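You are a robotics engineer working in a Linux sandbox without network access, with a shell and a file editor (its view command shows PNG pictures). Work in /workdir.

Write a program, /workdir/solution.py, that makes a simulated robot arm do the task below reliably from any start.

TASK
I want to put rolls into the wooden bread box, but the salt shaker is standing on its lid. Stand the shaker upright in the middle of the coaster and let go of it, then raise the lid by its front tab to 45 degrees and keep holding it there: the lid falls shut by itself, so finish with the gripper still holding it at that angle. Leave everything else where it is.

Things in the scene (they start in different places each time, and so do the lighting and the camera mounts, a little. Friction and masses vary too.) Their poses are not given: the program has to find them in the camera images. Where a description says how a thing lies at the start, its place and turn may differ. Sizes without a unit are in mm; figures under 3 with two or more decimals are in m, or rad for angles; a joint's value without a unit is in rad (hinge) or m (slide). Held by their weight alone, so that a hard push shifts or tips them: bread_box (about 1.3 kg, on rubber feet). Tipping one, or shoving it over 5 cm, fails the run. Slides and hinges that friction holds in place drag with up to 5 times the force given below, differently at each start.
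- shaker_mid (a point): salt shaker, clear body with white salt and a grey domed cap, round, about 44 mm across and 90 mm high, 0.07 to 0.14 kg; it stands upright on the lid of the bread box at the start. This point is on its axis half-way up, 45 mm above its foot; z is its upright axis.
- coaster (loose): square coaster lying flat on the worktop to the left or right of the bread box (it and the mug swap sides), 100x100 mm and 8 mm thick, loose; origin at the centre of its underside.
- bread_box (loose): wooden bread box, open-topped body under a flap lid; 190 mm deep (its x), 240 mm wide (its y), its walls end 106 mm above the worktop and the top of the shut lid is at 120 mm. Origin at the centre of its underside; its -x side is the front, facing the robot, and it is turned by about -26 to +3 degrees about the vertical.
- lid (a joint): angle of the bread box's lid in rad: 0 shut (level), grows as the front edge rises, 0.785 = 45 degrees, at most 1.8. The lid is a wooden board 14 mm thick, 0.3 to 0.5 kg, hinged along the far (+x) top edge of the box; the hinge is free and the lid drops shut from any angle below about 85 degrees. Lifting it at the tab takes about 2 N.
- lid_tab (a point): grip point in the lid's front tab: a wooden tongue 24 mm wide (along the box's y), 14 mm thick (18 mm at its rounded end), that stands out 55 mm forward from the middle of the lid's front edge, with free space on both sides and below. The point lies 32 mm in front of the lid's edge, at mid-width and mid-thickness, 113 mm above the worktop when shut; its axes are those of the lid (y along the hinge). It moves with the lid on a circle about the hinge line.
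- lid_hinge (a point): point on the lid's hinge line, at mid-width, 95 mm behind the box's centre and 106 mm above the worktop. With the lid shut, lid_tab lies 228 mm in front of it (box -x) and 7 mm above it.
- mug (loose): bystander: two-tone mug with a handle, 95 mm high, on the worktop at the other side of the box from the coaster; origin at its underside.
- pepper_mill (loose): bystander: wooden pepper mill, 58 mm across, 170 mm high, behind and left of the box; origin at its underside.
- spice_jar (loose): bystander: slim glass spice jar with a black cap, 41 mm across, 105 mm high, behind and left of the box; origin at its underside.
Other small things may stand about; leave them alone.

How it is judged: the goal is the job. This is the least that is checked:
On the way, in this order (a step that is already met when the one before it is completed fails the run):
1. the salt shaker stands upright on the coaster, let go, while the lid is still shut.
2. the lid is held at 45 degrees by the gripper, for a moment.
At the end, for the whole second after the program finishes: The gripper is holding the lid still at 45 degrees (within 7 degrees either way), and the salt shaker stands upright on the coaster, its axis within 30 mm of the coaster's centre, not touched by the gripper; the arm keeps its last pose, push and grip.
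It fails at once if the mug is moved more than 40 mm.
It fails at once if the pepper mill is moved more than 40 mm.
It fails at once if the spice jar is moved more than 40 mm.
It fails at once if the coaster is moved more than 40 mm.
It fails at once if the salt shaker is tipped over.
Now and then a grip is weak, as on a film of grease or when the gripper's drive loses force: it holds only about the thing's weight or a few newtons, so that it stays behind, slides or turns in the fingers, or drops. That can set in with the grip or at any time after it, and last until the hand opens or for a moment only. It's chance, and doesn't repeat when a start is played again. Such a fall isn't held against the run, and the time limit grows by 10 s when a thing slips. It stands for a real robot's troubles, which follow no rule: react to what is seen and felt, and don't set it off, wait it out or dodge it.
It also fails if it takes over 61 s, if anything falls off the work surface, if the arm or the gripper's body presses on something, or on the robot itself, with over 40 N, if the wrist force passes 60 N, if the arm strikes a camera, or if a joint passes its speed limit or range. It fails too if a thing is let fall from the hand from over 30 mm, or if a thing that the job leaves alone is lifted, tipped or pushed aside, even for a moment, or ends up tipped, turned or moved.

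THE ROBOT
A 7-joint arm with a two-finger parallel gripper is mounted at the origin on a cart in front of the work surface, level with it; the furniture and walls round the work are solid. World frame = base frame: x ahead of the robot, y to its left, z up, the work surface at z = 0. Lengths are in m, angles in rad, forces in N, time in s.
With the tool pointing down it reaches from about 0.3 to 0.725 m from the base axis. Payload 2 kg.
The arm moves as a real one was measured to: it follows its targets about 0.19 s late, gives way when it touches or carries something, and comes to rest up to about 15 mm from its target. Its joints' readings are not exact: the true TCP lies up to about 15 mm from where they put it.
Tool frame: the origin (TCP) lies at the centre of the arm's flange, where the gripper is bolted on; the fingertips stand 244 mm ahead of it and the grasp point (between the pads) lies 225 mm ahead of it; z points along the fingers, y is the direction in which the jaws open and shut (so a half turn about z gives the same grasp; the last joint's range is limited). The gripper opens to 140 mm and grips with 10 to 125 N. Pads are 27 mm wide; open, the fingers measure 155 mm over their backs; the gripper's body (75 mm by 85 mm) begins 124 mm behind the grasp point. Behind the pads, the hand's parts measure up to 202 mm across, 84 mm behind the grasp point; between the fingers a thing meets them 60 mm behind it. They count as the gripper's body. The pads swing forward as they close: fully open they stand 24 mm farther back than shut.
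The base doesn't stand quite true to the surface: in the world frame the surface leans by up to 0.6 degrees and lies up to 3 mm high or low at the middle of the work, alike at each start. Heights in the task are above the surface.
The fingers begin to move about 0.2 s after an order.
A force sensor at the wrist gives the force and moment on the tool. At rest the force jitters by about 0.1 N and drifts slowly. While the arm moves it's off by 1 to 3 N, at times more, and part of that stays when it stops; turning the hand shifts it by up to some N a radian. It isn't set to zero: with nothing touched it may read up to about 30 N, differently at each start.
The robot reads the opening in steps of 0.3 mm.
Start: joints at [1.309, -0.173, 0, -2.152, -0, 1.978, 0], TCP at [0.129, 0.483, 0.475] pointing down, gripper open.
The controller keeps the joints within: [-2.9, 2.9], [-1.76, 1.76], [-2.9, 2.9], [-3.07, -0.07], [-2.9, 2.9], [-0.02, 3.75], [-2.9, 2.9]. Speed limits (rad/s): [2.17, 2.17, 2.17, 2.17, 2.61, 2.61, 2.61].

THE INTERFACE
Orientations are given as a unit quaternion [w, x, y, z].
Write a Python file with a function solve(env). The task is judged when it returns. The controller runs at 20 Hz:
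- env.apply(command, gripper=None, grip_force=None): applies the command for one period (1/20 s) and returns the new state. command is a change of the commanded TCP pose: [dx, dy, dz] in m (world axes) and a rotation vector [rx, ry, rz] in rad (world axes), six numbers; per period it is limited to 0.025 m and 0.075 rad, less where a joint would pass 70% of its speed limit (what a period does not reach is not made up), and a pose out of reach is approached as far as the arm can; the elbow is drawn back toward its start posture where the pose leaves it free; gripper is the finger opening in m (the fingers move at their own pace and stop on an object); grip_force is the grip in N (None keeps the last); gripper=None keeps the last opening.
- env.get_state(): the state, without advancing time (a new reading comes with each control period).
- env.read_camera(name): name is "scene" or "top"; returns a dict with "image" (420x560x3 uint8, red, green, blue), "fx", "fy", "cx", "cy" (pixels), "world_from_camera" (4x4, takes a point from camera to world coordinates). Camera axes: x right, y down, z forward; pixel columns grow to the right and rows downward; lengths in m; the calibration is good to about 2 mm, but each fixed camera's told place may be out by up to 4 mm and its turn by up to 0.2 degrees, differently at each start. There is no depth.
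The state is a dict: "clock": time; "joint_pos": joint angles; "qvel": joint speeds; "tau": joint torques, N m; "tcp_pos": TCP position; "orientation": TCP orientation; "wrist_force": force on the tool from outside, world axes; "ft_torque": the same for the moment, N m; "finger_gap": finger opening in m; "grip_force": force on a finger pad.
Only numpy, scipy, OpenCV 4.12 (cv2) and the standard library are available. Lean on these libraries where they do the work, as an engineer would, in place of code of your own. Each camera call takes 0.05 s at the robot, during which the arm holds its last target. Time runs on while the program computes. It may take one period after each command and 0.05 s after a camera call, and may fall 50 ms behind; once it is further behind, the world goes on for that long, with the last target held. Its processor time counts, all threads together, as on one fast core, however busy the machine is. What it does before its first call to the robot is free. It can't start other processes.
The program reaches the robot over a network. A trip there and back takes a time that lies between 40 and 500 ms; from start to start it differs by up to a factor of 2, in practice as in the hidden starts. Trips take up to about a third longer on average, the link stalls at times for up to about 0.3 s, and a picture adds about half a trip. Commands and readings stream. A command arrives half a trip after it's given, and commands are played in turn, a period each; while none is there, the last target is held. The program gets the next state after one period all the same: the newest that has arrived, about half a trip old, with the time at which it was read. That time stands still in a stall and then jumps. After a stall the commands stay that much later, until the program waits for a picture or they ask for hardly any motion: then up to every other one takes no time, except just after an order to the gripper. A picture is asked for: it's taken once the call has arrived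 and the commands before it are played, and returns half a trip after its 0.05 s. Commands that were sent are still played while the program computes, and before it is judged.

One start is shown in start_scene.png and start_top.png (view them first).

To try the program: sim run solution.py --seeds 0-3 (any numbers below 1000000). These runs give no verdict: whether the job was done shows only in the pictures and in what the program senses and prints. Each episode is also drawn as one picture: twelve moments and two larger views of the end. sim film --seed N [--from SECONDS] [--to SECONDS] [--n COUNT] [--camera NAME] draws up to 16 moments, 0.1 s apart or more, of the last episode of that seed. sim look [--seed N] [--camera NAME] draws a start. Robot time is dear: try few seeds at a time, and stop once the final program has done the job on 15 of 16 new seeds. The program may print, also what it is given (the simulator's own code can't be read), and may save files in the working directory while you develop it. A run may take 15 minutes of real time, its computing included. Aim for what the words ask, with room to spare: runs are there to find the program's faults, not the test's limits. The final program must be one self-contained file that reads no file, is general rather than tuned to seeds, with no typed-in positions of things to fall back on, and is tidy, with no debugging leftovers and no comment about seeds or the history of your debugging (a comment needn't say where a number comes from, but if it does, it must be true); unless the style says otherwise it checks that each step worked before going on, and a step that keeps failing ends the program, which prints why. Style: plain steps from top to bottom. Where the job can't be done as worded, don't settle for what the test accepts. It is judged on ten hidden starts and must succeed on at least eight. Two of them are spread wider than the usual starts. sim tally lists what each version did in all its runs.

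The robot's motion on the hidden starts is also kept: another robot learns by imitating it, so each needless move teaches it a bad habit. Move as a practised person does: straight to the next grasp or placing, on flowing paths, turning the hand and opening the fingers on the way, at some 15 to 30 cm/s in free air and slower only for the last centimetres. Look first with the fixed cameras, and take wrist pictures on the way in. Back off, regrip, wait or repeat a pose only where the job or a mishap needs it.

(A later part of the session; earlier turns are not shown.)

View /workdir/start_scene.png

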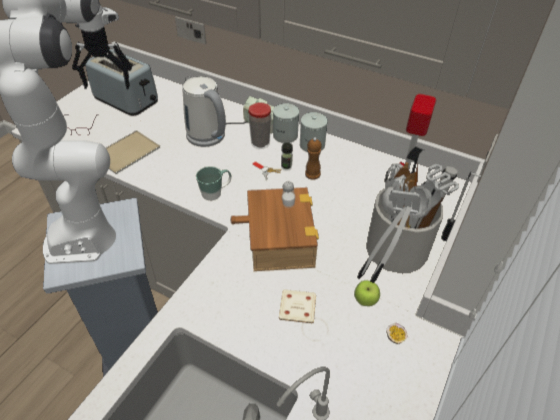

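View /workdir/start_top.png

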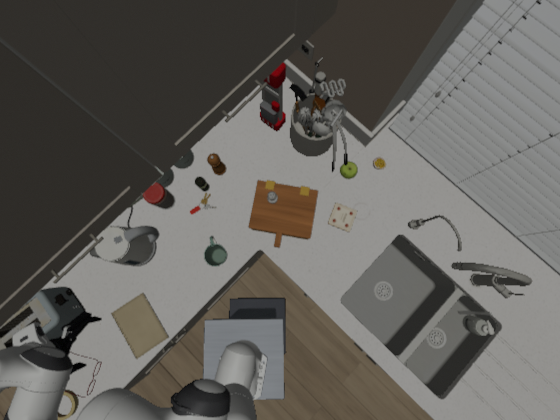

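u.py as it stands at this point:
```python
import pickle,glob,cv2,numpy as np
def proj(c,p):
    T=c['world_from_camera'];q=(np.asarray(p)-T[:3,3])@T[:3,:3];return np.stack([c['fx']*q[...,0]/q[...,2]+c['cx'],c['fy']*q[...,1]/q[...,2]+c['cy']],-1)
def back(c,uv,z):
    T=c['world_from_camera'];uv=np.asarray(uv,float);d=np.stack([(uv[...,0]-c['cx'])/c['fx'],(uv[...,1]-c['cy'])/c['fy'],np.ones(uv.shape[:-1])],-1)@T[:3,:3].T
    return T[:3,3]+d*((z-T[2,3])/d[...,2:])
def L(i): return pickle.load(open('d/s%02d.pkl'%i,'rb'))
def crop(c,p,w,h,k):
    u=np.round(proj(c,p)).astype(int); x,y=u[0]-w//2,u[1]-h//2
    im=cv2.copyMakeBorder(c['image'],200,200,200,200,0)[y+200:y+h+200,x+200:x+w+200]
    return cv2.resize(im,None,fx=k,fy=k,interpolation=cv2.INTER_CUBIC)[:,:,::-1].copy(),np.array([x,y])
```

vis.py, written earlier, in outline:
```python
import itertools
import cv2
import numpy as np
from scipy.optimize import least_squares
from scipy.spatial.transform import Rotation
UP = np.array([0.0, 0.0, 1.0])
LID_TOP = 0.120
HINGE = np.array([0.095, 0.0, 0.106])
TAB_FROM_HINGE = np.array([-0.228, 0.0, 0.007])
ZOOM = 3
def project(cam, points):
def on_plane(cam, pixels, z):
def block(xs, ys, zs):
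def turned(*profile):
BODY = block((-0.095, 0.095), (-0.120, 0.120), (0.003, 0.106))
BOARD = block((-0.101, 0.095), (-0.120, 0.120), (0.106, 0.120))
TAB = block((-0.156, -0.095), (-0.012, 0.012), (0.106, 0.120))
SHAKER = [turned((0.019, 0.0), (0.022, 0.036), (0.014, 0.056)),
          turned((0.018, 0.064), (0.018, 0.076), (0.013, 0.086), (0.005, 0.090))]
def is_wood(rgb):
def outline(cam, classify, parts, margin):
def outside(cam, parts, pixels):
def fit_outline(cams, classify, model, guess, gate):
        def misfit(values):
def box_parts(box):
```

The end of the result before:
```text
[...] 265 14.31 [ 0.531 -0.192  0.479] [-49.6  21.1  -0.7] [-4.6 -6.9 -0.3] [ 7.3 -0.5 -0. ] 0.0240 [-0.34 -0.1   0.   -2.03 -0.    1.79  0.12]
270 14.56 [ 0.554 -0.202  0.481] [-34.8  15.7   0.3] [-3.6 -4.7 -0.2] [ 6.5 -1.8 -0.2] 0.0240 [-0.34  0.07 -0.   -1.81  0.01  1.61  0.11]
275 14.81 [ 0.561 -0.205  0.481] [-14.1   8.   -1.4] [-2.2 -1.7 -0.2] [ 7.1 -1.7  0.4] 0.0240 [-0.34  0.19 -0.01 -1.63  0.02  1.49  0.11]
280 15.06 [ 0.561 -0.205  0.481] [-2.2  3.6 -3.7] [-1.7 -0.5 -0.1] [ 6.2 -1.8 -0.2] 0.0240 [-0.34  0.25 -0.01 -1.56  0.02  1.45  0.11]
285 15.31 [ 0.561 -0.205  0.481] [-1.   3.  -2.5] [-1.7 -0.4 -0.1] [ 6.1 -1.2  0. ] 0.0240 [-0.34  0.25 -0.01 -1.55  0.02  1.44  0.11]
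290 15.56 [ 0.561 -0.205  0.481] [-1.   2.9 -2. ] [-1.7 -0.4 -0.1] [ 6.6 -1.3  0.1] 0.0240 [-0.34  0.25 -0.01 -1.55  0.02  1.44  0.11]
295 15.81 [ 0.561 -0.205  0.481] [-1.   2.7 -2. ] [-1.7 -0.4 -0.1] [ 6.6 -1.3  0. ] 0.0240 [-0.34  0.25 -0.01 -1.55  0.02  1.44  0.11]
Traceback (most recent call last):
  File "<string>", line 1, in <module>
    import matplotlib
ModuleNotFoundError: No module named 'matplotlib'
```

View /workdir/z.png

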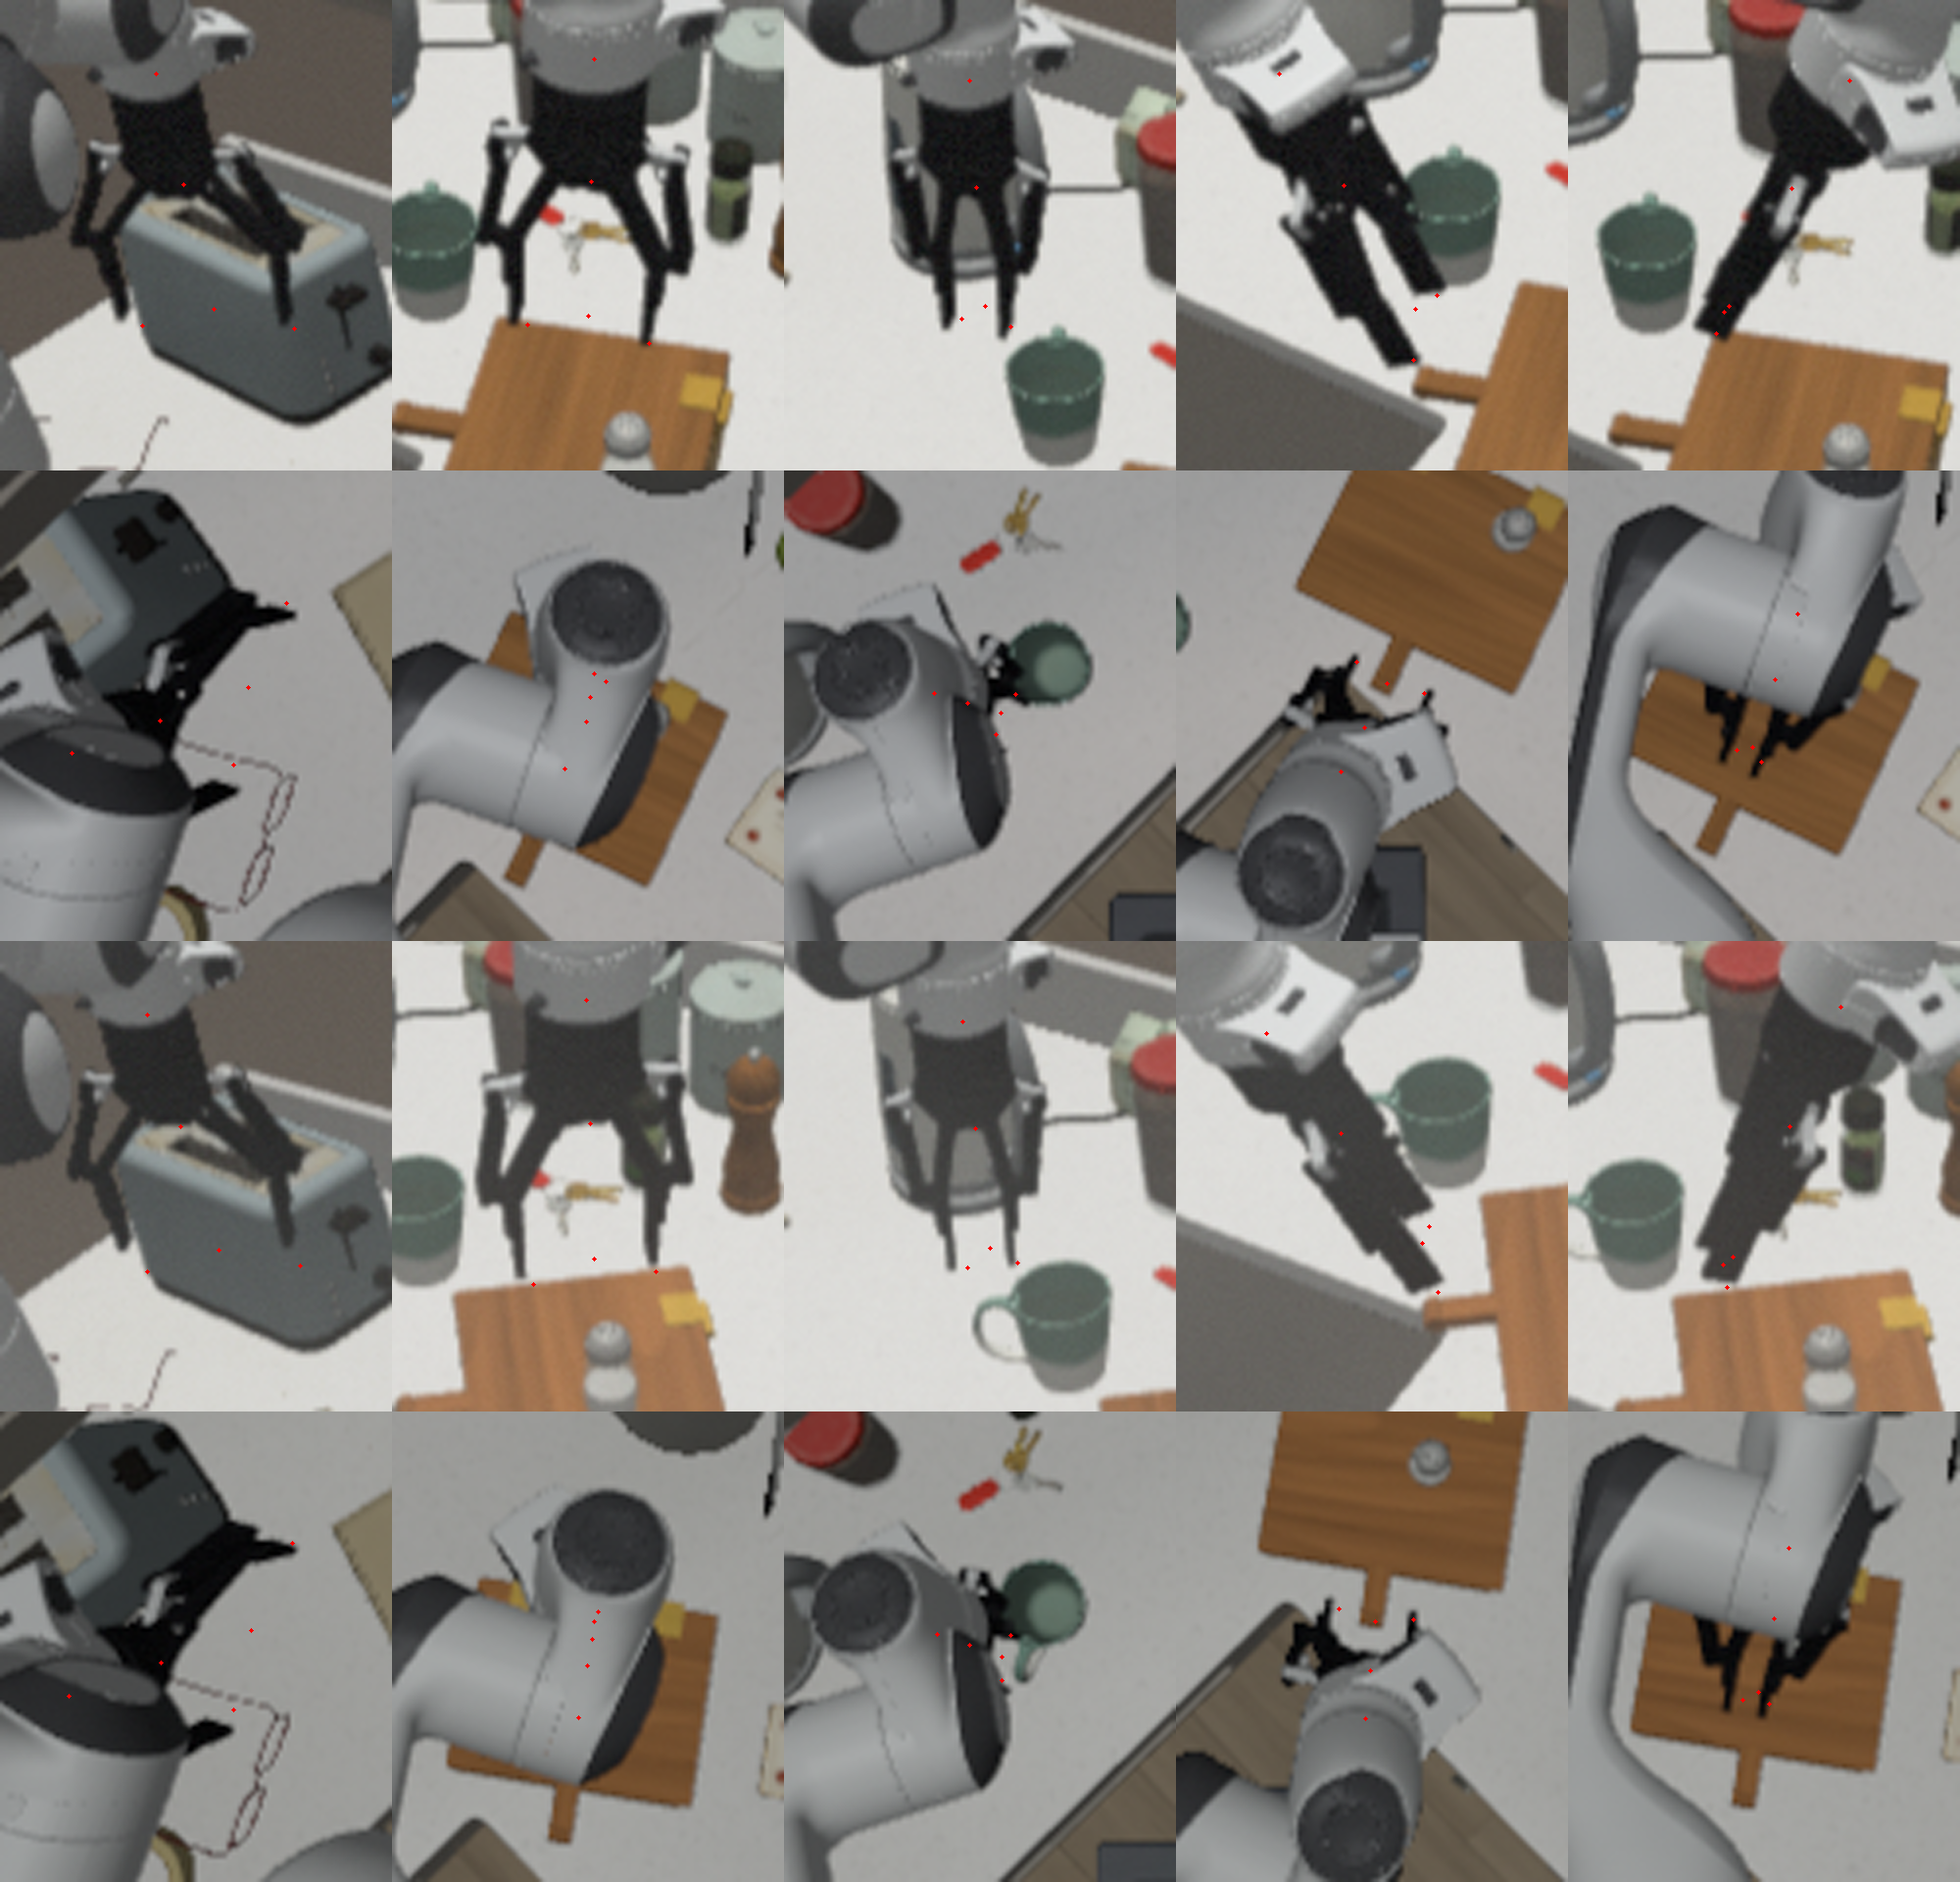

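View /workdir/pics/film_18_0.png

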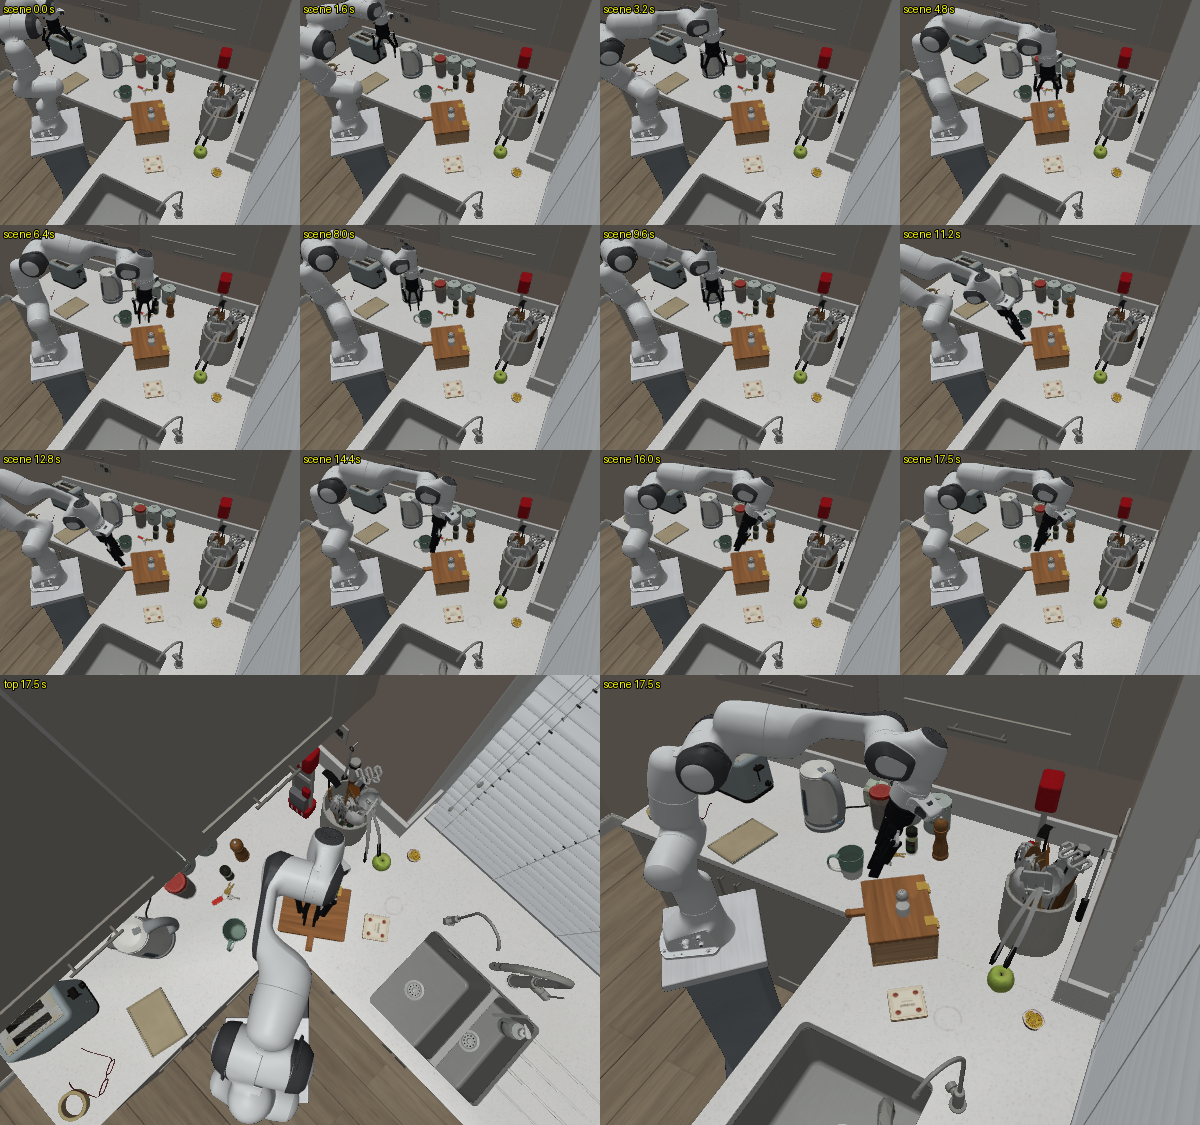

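```bash
cd /workdir; cat >> vis.py <<'E'


def hand_parts(state):
    half = state["finger_gap"] / 2
    tip = 0.244 - 0.024 * (half / 0.07) ** 2.4
    turn = Rotation.from_quat(state["orientation"], scalar_first=True)
    def pair(*blocks):
        part = np.vstack(blocks)
        return [turn.apply(part * [1, side, 1]) + state["tcp_pos"] for side in (-1, 1)]
    pads = pair(block((-0.0135, 0.0135), (half, half + 0.0075), [tip]),
                block((-0.0135, 0.0135), (half, half + 0.012), [tip - 0.065]))
    links = pair(block((-0.02, 0.02), (half - 0.003, half + 0.036), [tip - 0.055]),
                 block((-0.02, 0.02), (0, 0.065), [0.06]))
    return pads, links


def finger_shift(cam, empty, state, dbg=None):
    pads, links = hand_parts(state)
    reach, rim = 9 * ZOOM, 3 * ZOOM
    pixels = project(cam, np.vstack(pads))
    lo = pixels.min(0).astype(int) - 13
    size = pixels.max(0).astype(int) + 14 - lo
    def patch(image):
        return cv2.resize(cv2.getRectSubPix(image, size, lo + (size - 1) / 2), None, fx=ZOOM, fy=ZOOM).astype(np.float32)
    now, before = patch(cam["image"]), patch(empty["image"])
    changed = np.linalg.norm(now - before, axis=2)
    black = np.percentile(now.max(2)[changed > 40], 15)
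    unlike = np.linalg.norm(now - black, axis=2)
    evidence = ((changed - unlike) / (changed + unlike + 30)).astype(np.float32)
    def draw(parts):
        mask = np.zeros(now.shape[:2], np.uint8)
        for part in parts:
            corners = ((project(cam, part) - lo + 0.5) * ZOOM - 0.5) * 16
            cv2.fillConvexPoly(mask, cv2.convexHull(corners.astype(np.int32)), 1, shift=4)
        return mask
    inside = draw(pads)
    around = cv2.dilate(inside, np.ones((2 * rim + 1, 2 * rim + 1))) > (inside | draw(links))
    template = (inside.astype(np.float32) - around)[reach:-reach, reach:-reach]
    _, score, _, at = cv2.minMaxLoc(cv2.matchTemplate(evidence, np.ascontiguousarray(template), cv2.TM_CCORR))
    return (np.array(at) - reach) / ZOOM, score / abs(template).sum()
E
cat > t3.py <<'E'
from u import *
from vis import *
rows=[]
for f in sorted(glob.glob('d/e_*')):
    log,pics,b=pickle.load(open(f,'rb'))
    sh={}
    for j in (1,2):
        bb,_=fit_outline([pics[0][j]],is_wood,box_parts,b,3); sh[j]=np.r_[(b-bb)[:2],0]
    print(sh)
    rr=[[],[]]
    for k,p in enumerate(pics):
        s=p[0];A=[];B=[];o_=[]
        for j in (2,1):
            c=dict(p[j]);c['world_from_camera']=c['world_from_camera'].copy();c['world_from_camera'][:3,3]+=sh[j]
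            d,sc=finger_shift(c,pics[0 if k else 1][j],s)
            pads,links=hand_parts(s);g=np.vstack(pads).mean(0)
            J=((project(c,g+np.eye(3)*1e-3)-project(c,g))/1e-3).T
            o_.append((d.round(1),round(float(sc),2),(np.linalg.pinv(J)@d*1e3).round(1)));A.append(J);B.append(d)
            im,o=crop(c,g,64,64,6)
            for q in pads+links[:0]:
                cv2.polylines(im,[cv2.convexHull(((proj(c,q)+d-o+.5)*6-.5).round().astype(np.int32))],True,(0,0,255),1)
            rr[2-j].append(im)
        x=np.linalg.lstsq(np.vstack(A),np.hstack(B))[0]
        print(k,o_,(x*1e3).round(1),(np.vstack(A)@x-np.hstack(B)).round(1))
    rows+=[np.hstack(r) for r in rr]
cv2.imwrite('z.png',np.vstack(rows))
E
python3 t3.py
```

View /workdir/z.png

```text
{1: array([-1.86254617e-05,  1.75479858e-04,  0.00000000e+00]), 2: array([-0.00210408, -0.00722685,  0.        ])}
0 [(array([-2.3,  3.7]), 0.58, array([-10.3,  -6.3,  -9.6])), (array([1.3, 2.3]), 0.68, array([-7.5, -4.4, -1. ]))] [-10.6   3.4 -15.2] [ 0.1  0.  -0.   0.1]
1 [(array([-1.7,  0. ]), 0.68, array([-4.5,  1.2, -0.1])), (array([ 9., -9.]), 0.33, array([ 30.3, -31.7,   6.2]))] [  2.8 -27.9  29.1] [ 5.3 -1.1 -0.7  6.7]
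2 [(array([-2.3,  1.7]), 0.68, array([-8.6, -2.1, -3.9])), (array([1., 2.]), 0.57, array([-7.5, -3.7, -1.3]))] [-8.1 -3.2 -3.1] [ 0.2 -0.  -0.   0.2]
3 [(array([-2. ,  2.3]), 0.68, array([-6.8, -3.6, -4.6])), (array([-0.3,  1.3]), 0.5, array([-4.7,  1.3, -0.2]))] [-5.5  1.5 -9.5] [ 0.3 -0.  -0.   0.3]
4 [(array([-1. ,  0.3]), 0.77, array([-2.9,  0. , -0.7])), (array([-1.7,  0.3]), 0.62, array([-1. ,  5.8, -0.3]))] [-1.1  5.7 -6.1] [ 0.2 -0.  -0.   0.2]
{1: array([-0.00445093,  0.00179657,  0.        ]), 2: array([ 0.0004232 , -0.00404668,  0.        ])}
0 [(array([-2. , -0.7]), 0.51, array([-6. ,  1.2,  3.1])), (array([-1. ,  2.3]), 0.68, array([-6.7,  1.3,  2. ]))] [-6.2  0.5  3.6] [-0.1  0.   0.  -0.1]
1 [(array([-1.7, -2. ]), 0.68, array([-3.3,  5. ,  4.3])), (array([-6., -9.]), 0.27, array([30.5, 20.7,  4.7]))] [ 14.4  22.2 -10.8] [ 4.3 -1.2 -0.6  5.4]
2 [(array([-2.3, -1. ]), 0.66, array([-6.9,  3.5,  3.4])), (array([-1. ,  2.3]), 0.56, array([-8.6,  3.3,  0.2]))] [-7.9  2.3  4.3] [-0.2  0.1  0.  -0.3]
3 [(array([-2.3, -1.3]), 0.75, array([-5.6,  4. ,  3.4])), (array([-2.3,  1.7]), 0.53, array([-5.8,  8.2, -0.5]))] [-5.4  8.2 -0.7] [-0.1  0.   0.  -0.1]
4 [(array([-1.3, -2.7]), 0.73, array([-2. ,  5.8,  5.7])), (array([-3. ,  0.7]), 0.64, array([-2.2, 10.2, -0.7]))] [-1.6 10.2  1.6] [-0.2  0.1  0.  -0.3]
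```

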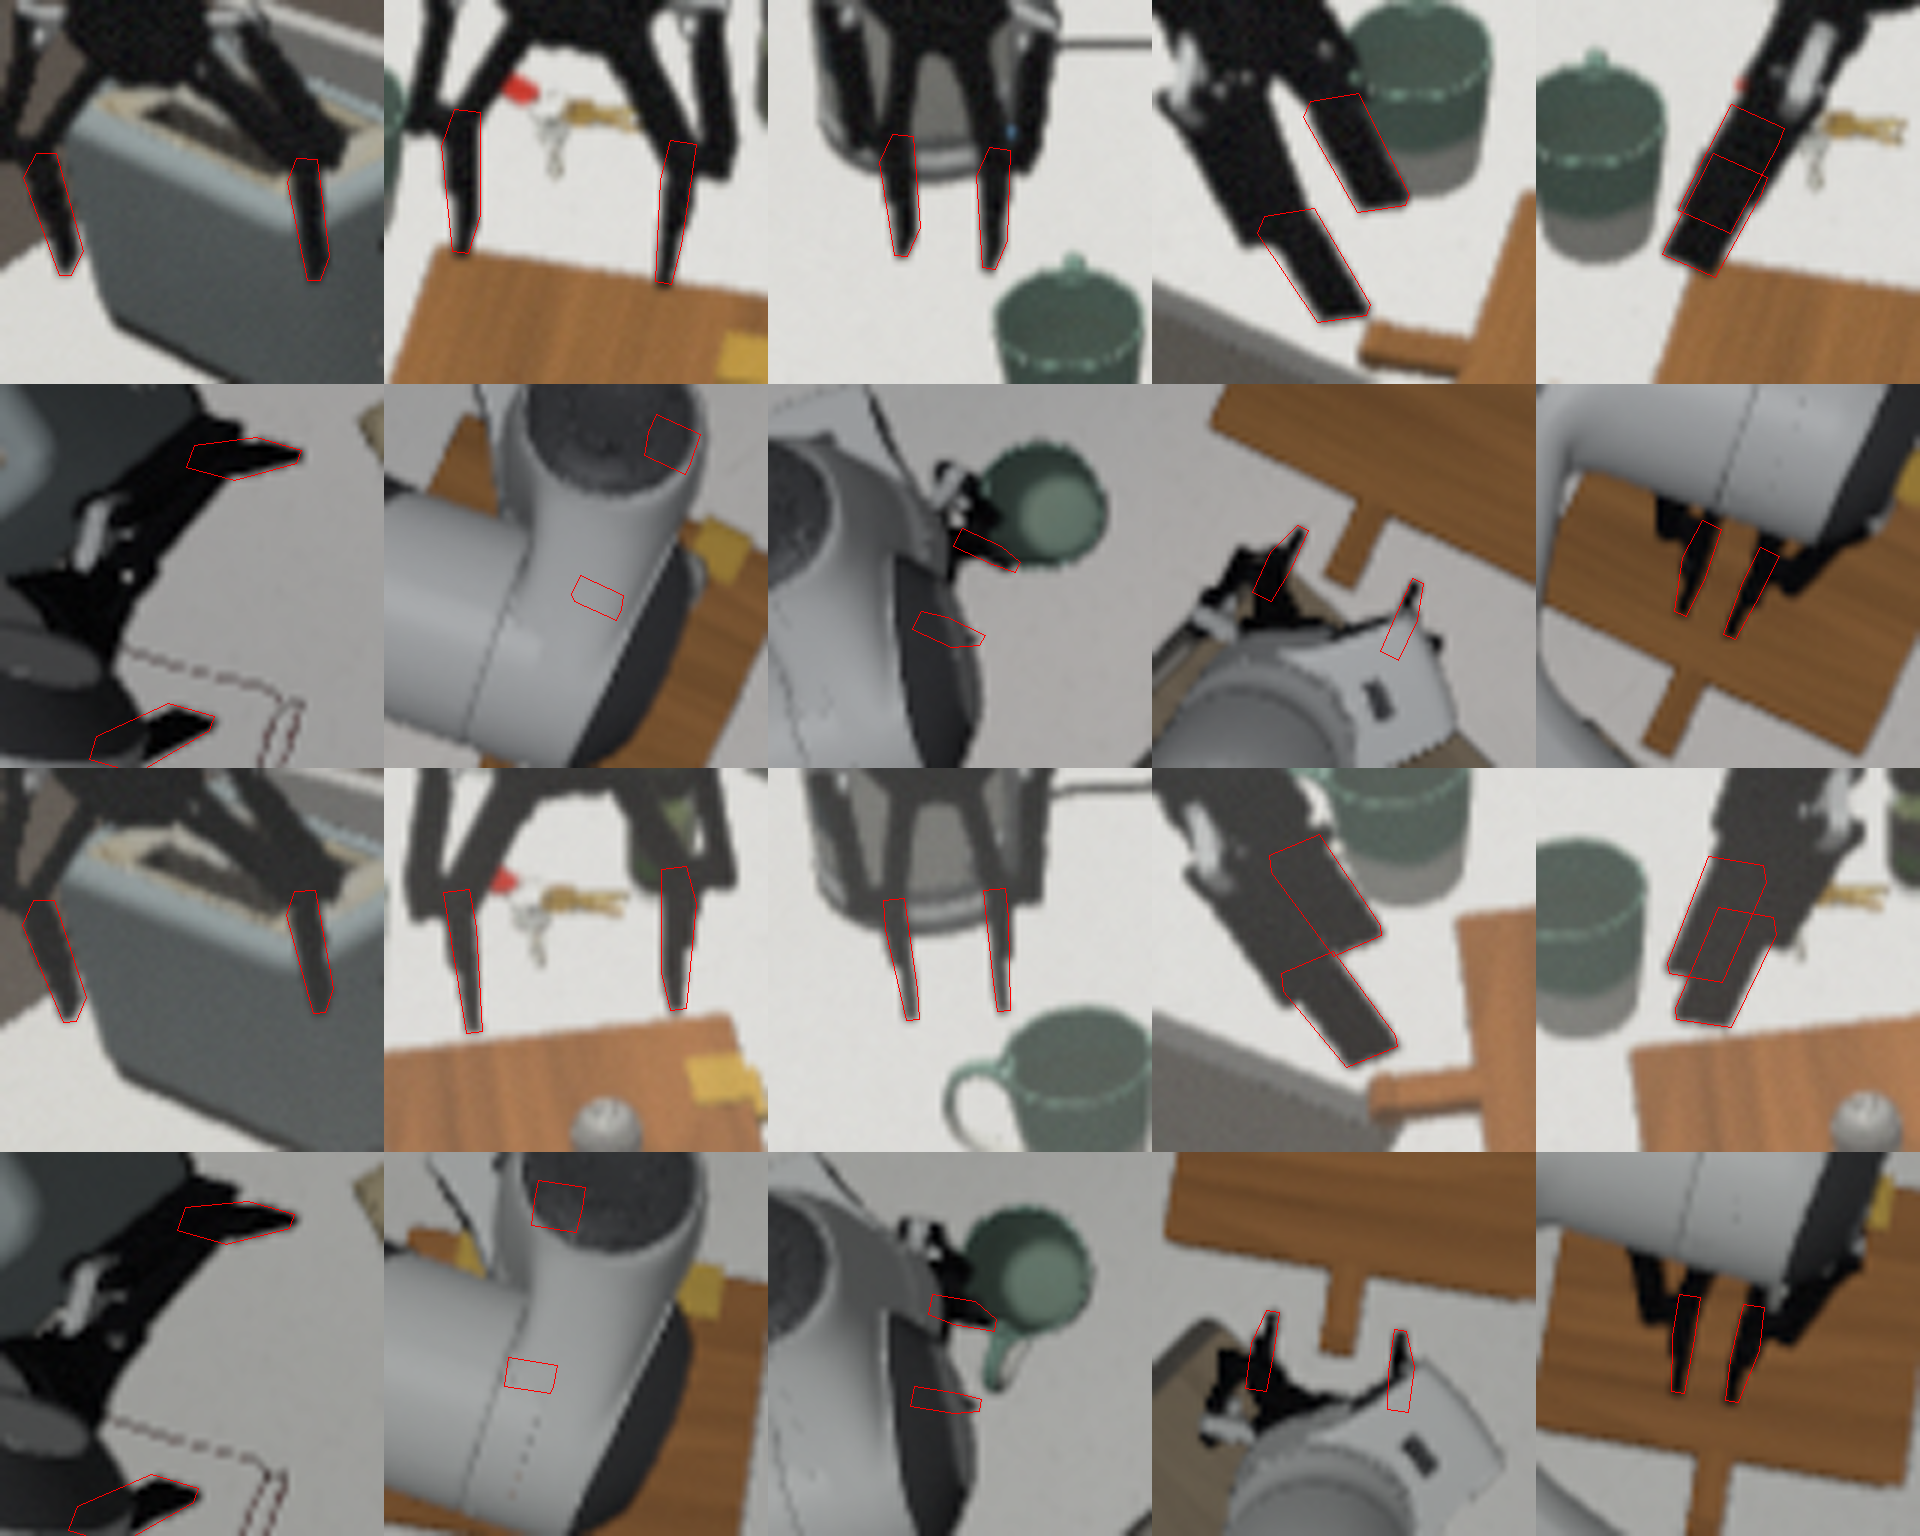

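```bash
cd /workdir; python3 -c "
from u import *
d=L(0)
cv2.imwrite('z.png',np.vstack([cv2.resize(np.clip(d[n]['image'][:300,100:,::-1]*g,0,255).astype('uint8'),None,fx=3,fy=3,interpolation=cv2.INTER_CUBIC) for n,g in (('scene',1.1),('top',1.6))]))
"
cat >> vis.py <<'E'


LINKS = [(0, 0.333, 0), (0, 0, -90), (0, 0.316, 90), (0.0825, 0, 90), (-0.0825, 0.384, -90), (0, 0, 90), (0.088, 0.107, 90)]
def fk(q):
    T=np.eye(4);out=[]
    for (a,d,al),t in zip(LINKS,q):
        A=np.eye(4);A[:3,:3]=Rotation.from_euler('XZ',[np.radians(al),t]).as_matrix();A[:3,3]=[a,0,0]+A[:3,2]*d
        T=T@A;out.append(T)
    return np.array(out)
E
cat > t4.py <<'E'
from u import *
from vis import *
for f in sorted(glob.glob('d/e_*')):
    log,pics,b=pickle.load(open(f,'rb'))
    sh={}
    for j in (1,2):
        bb,_=fit_outline([pics[0][j]],is_wood,box_parts,b,3); sh[j]=np.r_[(b-bb)[:2],0]
    M={};G={}
    for k,p in enumerate(pics):
        s=p[0];F=fk(s['joint_pos'])
        pads,links=hand_parts(s);g=np.vstack(pads).mean(0)
        G[k]=np.c_[np.cross(F[:,:3,2],g-F[:,:3,3]).T*.006,np.eye(3)*.003]
        if k==2: print((F[-1,:3,3]-s['tcp_pos'])*1e3)
        for j in (2,1):
            c=dict(p[j]);c['world_from_camera']=c['world_from_camera'].copy();c['world_from_camera'][:3,3]+=sh[j]
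            d,sc=finger_shift(c,pics[0 if k else 1][j],s)
            J=((project(c,g+np.eye(3)*1e-3)-project(c,g))/1e-3).T
            if sc>.45: M[k,j]=(J@G[k],d)
    for use in (list(M),[(1,2)],[(0,1),(0,2)],[(0,1),(0,2),(1,2)],[(0,1),(0,2),(1,2),(2,2)]):
        A=np.vstack([M[u][0] for u in use])/.5;B=np.hstack([M[u][1] for u in use])/.5
        x=np.linalg.solve(A.T@A+np.eye(10),A.T@B)
        print(len(use),[(G[k]@x*1e3).round(1) for k in range(5)],np.std(A@x-B)*.5,x.round(1))
for i in range(16):
  c=L(i)['top'];im=c['image'].astype(np.float32)
  r=(im[...,0]-im[...,1])/(im.sum(2)/3+20)
  n,l,st,ce=cv2.connectedComponentsWithStats((r>.15).astype('uint8'))
  P=back(c,ce,.008);k=(st[:,4]<30)&(st[:,4]>2)&(P[:,0]>.25)&(P[:,0]<.6)&(abs(P[:,1]+.1)<.5)
  print(i,st[k,4],[tuple(p) for p in (P[k,:2]*1e3).round().astype(int).tolist()][:9])
E
python3 t4.py
```

View /workdir/z.png

```text
[-0.00053702 -0.00037745 -0.03399366]
9 [array([-8.9, -4. , -7.1]), array([-2.5,  5.6, -7.2]), array([-8. ,  1.1, -6.7]), array([-4.5,  1.9, -7.8]), array([-2.4,  5.5, -6. ])] 0.49604552938716384 [ 0.3  0.3  1.4 -1.3  0.9 -0.2 -0.  -0.6 -0.8 -0.7]
1 [array([-3. , -0.7, -1.1]), array([-3.8,  1.9, -1.1]), array([-4.3,  0.5, -1. ]), array([-3.9,  1.6, -1.6]), array([-3.8,  1.9, -0.4])] 0.0699663163628867 [ 0.1 -0.   0.1 -0.5  0.  -0.5 -0.  -0.7  0.3  0.1]
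2 [array([ -9.5,  -0.6, -10.2]), array([ -3.3,   8.3, -10.5]), array([-9.1,  4.2, -9.6]), array([ -5.2,   5.6, -10.4]), array([-3.3,  8.1, -9.5])] 0.41407487488987715 [ 0.9  1.2  0.9 -1.1  0.4 -0.2  0.  -0.9  0.3 -1.2]
3 [array([-9.6, -0.6, -9.9]), array([ -1.9,  10.7, -10.2]), array([-8.7,  5.6, -9.3]), array([ -3.9,   7.1, -10.4]), array([-1.9, 10.3, -8.8])] 0.36514981589919615 [ 1.2  1.   1.2 -1.3  0.5 -0.4 -0.  -0.4  0.4 -1. ]
4 [array([-9.5, -0.6, -9.9]), array([ -1.7,  10.4, -10.2]), array([-8.4,  5.4, -9.3]), array([ -3.7,   6.8, -10.4]), array([-1.7, 10. , -8.9])] 0.336680893223456 [ 1.1  0.9  1.2 -1.2  0.5 -0.4  0.  -0.4  0.3 -1.1]
[-0.00059562 -0.0004425  -0.0339919 ]
9 [array([-6.9,  1.6,  1.2]), array([-3.2,  9. ,  1.2]), array([-6.6,  5.5,  1.4]), array([-3.7,  7.2,  0.5]), array([-3.1,  8.8,  2.2])] 0.37614668447904487 [ 0.4 -0.2  0.7 -1.1  0.7 -0.3 -0.  -0.7  1.1  1.3]
1 [array([-5.8,  1.9,  2.2]), array([-2.3,  6.3,  2.3]), array([-4.2,  4.5,  2.1]), array([-2.3,  4.7,  1.6]), array([-2.4,  5.9,  2.8])] 0.03390345059166899 [ 0.5 -0.5  0.5 -0.2  0.2 -0.5 -0.  -0.8  0.7  0.5]
2 [array([-6. ,  1.3,  2.6]), array([-0.2,  4.5,  2.7]), array([-2.5,  3.5,  2.4]), array([-0.5,  2.2,  2.6]), array([-0.3,  4.1,  2.6])] 0.11006935467146275 [ 0.7 -0.3  0.6  0.2  0.3 -0.1 -0.  -0.7 -0.1  0.4]
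3 [array([-6.3,  1.2,  2.8]), array([-2.5,  5.8,  2.9]), array([-4.5,  3.9,  2.6]), array([-2.5,  4.1,  2.2]), array([-2.6,  5.4,  3.4])] 0.11584825218002313 [ 0.5 -0.6  0.5 -0.2  0.2 -0.5 -0.  -0.9  0.5  0.6]
4 [array([-6.6,  1.3,  2.4]), array([-2.9,  6.5,  2.5]), array([-5.3,  4.3,  2.4]), array([-3. ,  5. ,  1.8]), array([-3. ,  6.2,  3.1])] 0.17281929936107288 [ 0.6 -0.4  0.5 -0.3  0.2 -0.6 -0.  -0.9  0.6  0.8]
0 [8 9 8 8] [(530, -404), (522, -459), (476, -394), (467, -449)]
1 [ 7  8  8 10] [(415, 209), (414, 153), (359, 209), (358, 152)]
2 [7 8 8 9] [(515, -421), (477, -463), (473, -384), (435, -426)]
3 [9 8 7 7] [(496, -416), (462, -461), (450, -383), (416, -427)]
4 [8 9 6 8] [(586, -406), (584, -462), (531, -402), (528, -459)]
5 [8 9 9 9] [(437, 266), (410, 217), (388, 293), (362, 243)]
6 [8 7 7 9] [(496, -347), (480, -293), (444, -365), (427, -310)]
7 [ 8  9  9 10] [(425, 193), (400, 144), (375, 219), (350, 169)]
8 [9 9 8 9] [(429, -332), (414, -279), (375, -347), (360, -294)]
9 [7 8 8 8] [(518, -520), (498, -571), (467, -499), (446, -549)]
10 [8 6 8 9] [(507, 99), (477, 146), (460, 69), (430, 116)]
11 [8 8 7 8] [(548, 73), (510, 32), (507, 111), (469, 71)]
12 [ 8  9  7 10] [(425, 248), (410, 194), (372, 263), (356, 209)]
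13 [6 8 9 8] [(551, 137), (535, 191), (497, 122), (481, 176)]
14 [11  9 10 10] [(406, 230), (398, 286), (350, 222), (343, 279)]
15 [8 7 8 9] [(437, 186), (435, 129), (380, 186), (379, 132)]
```

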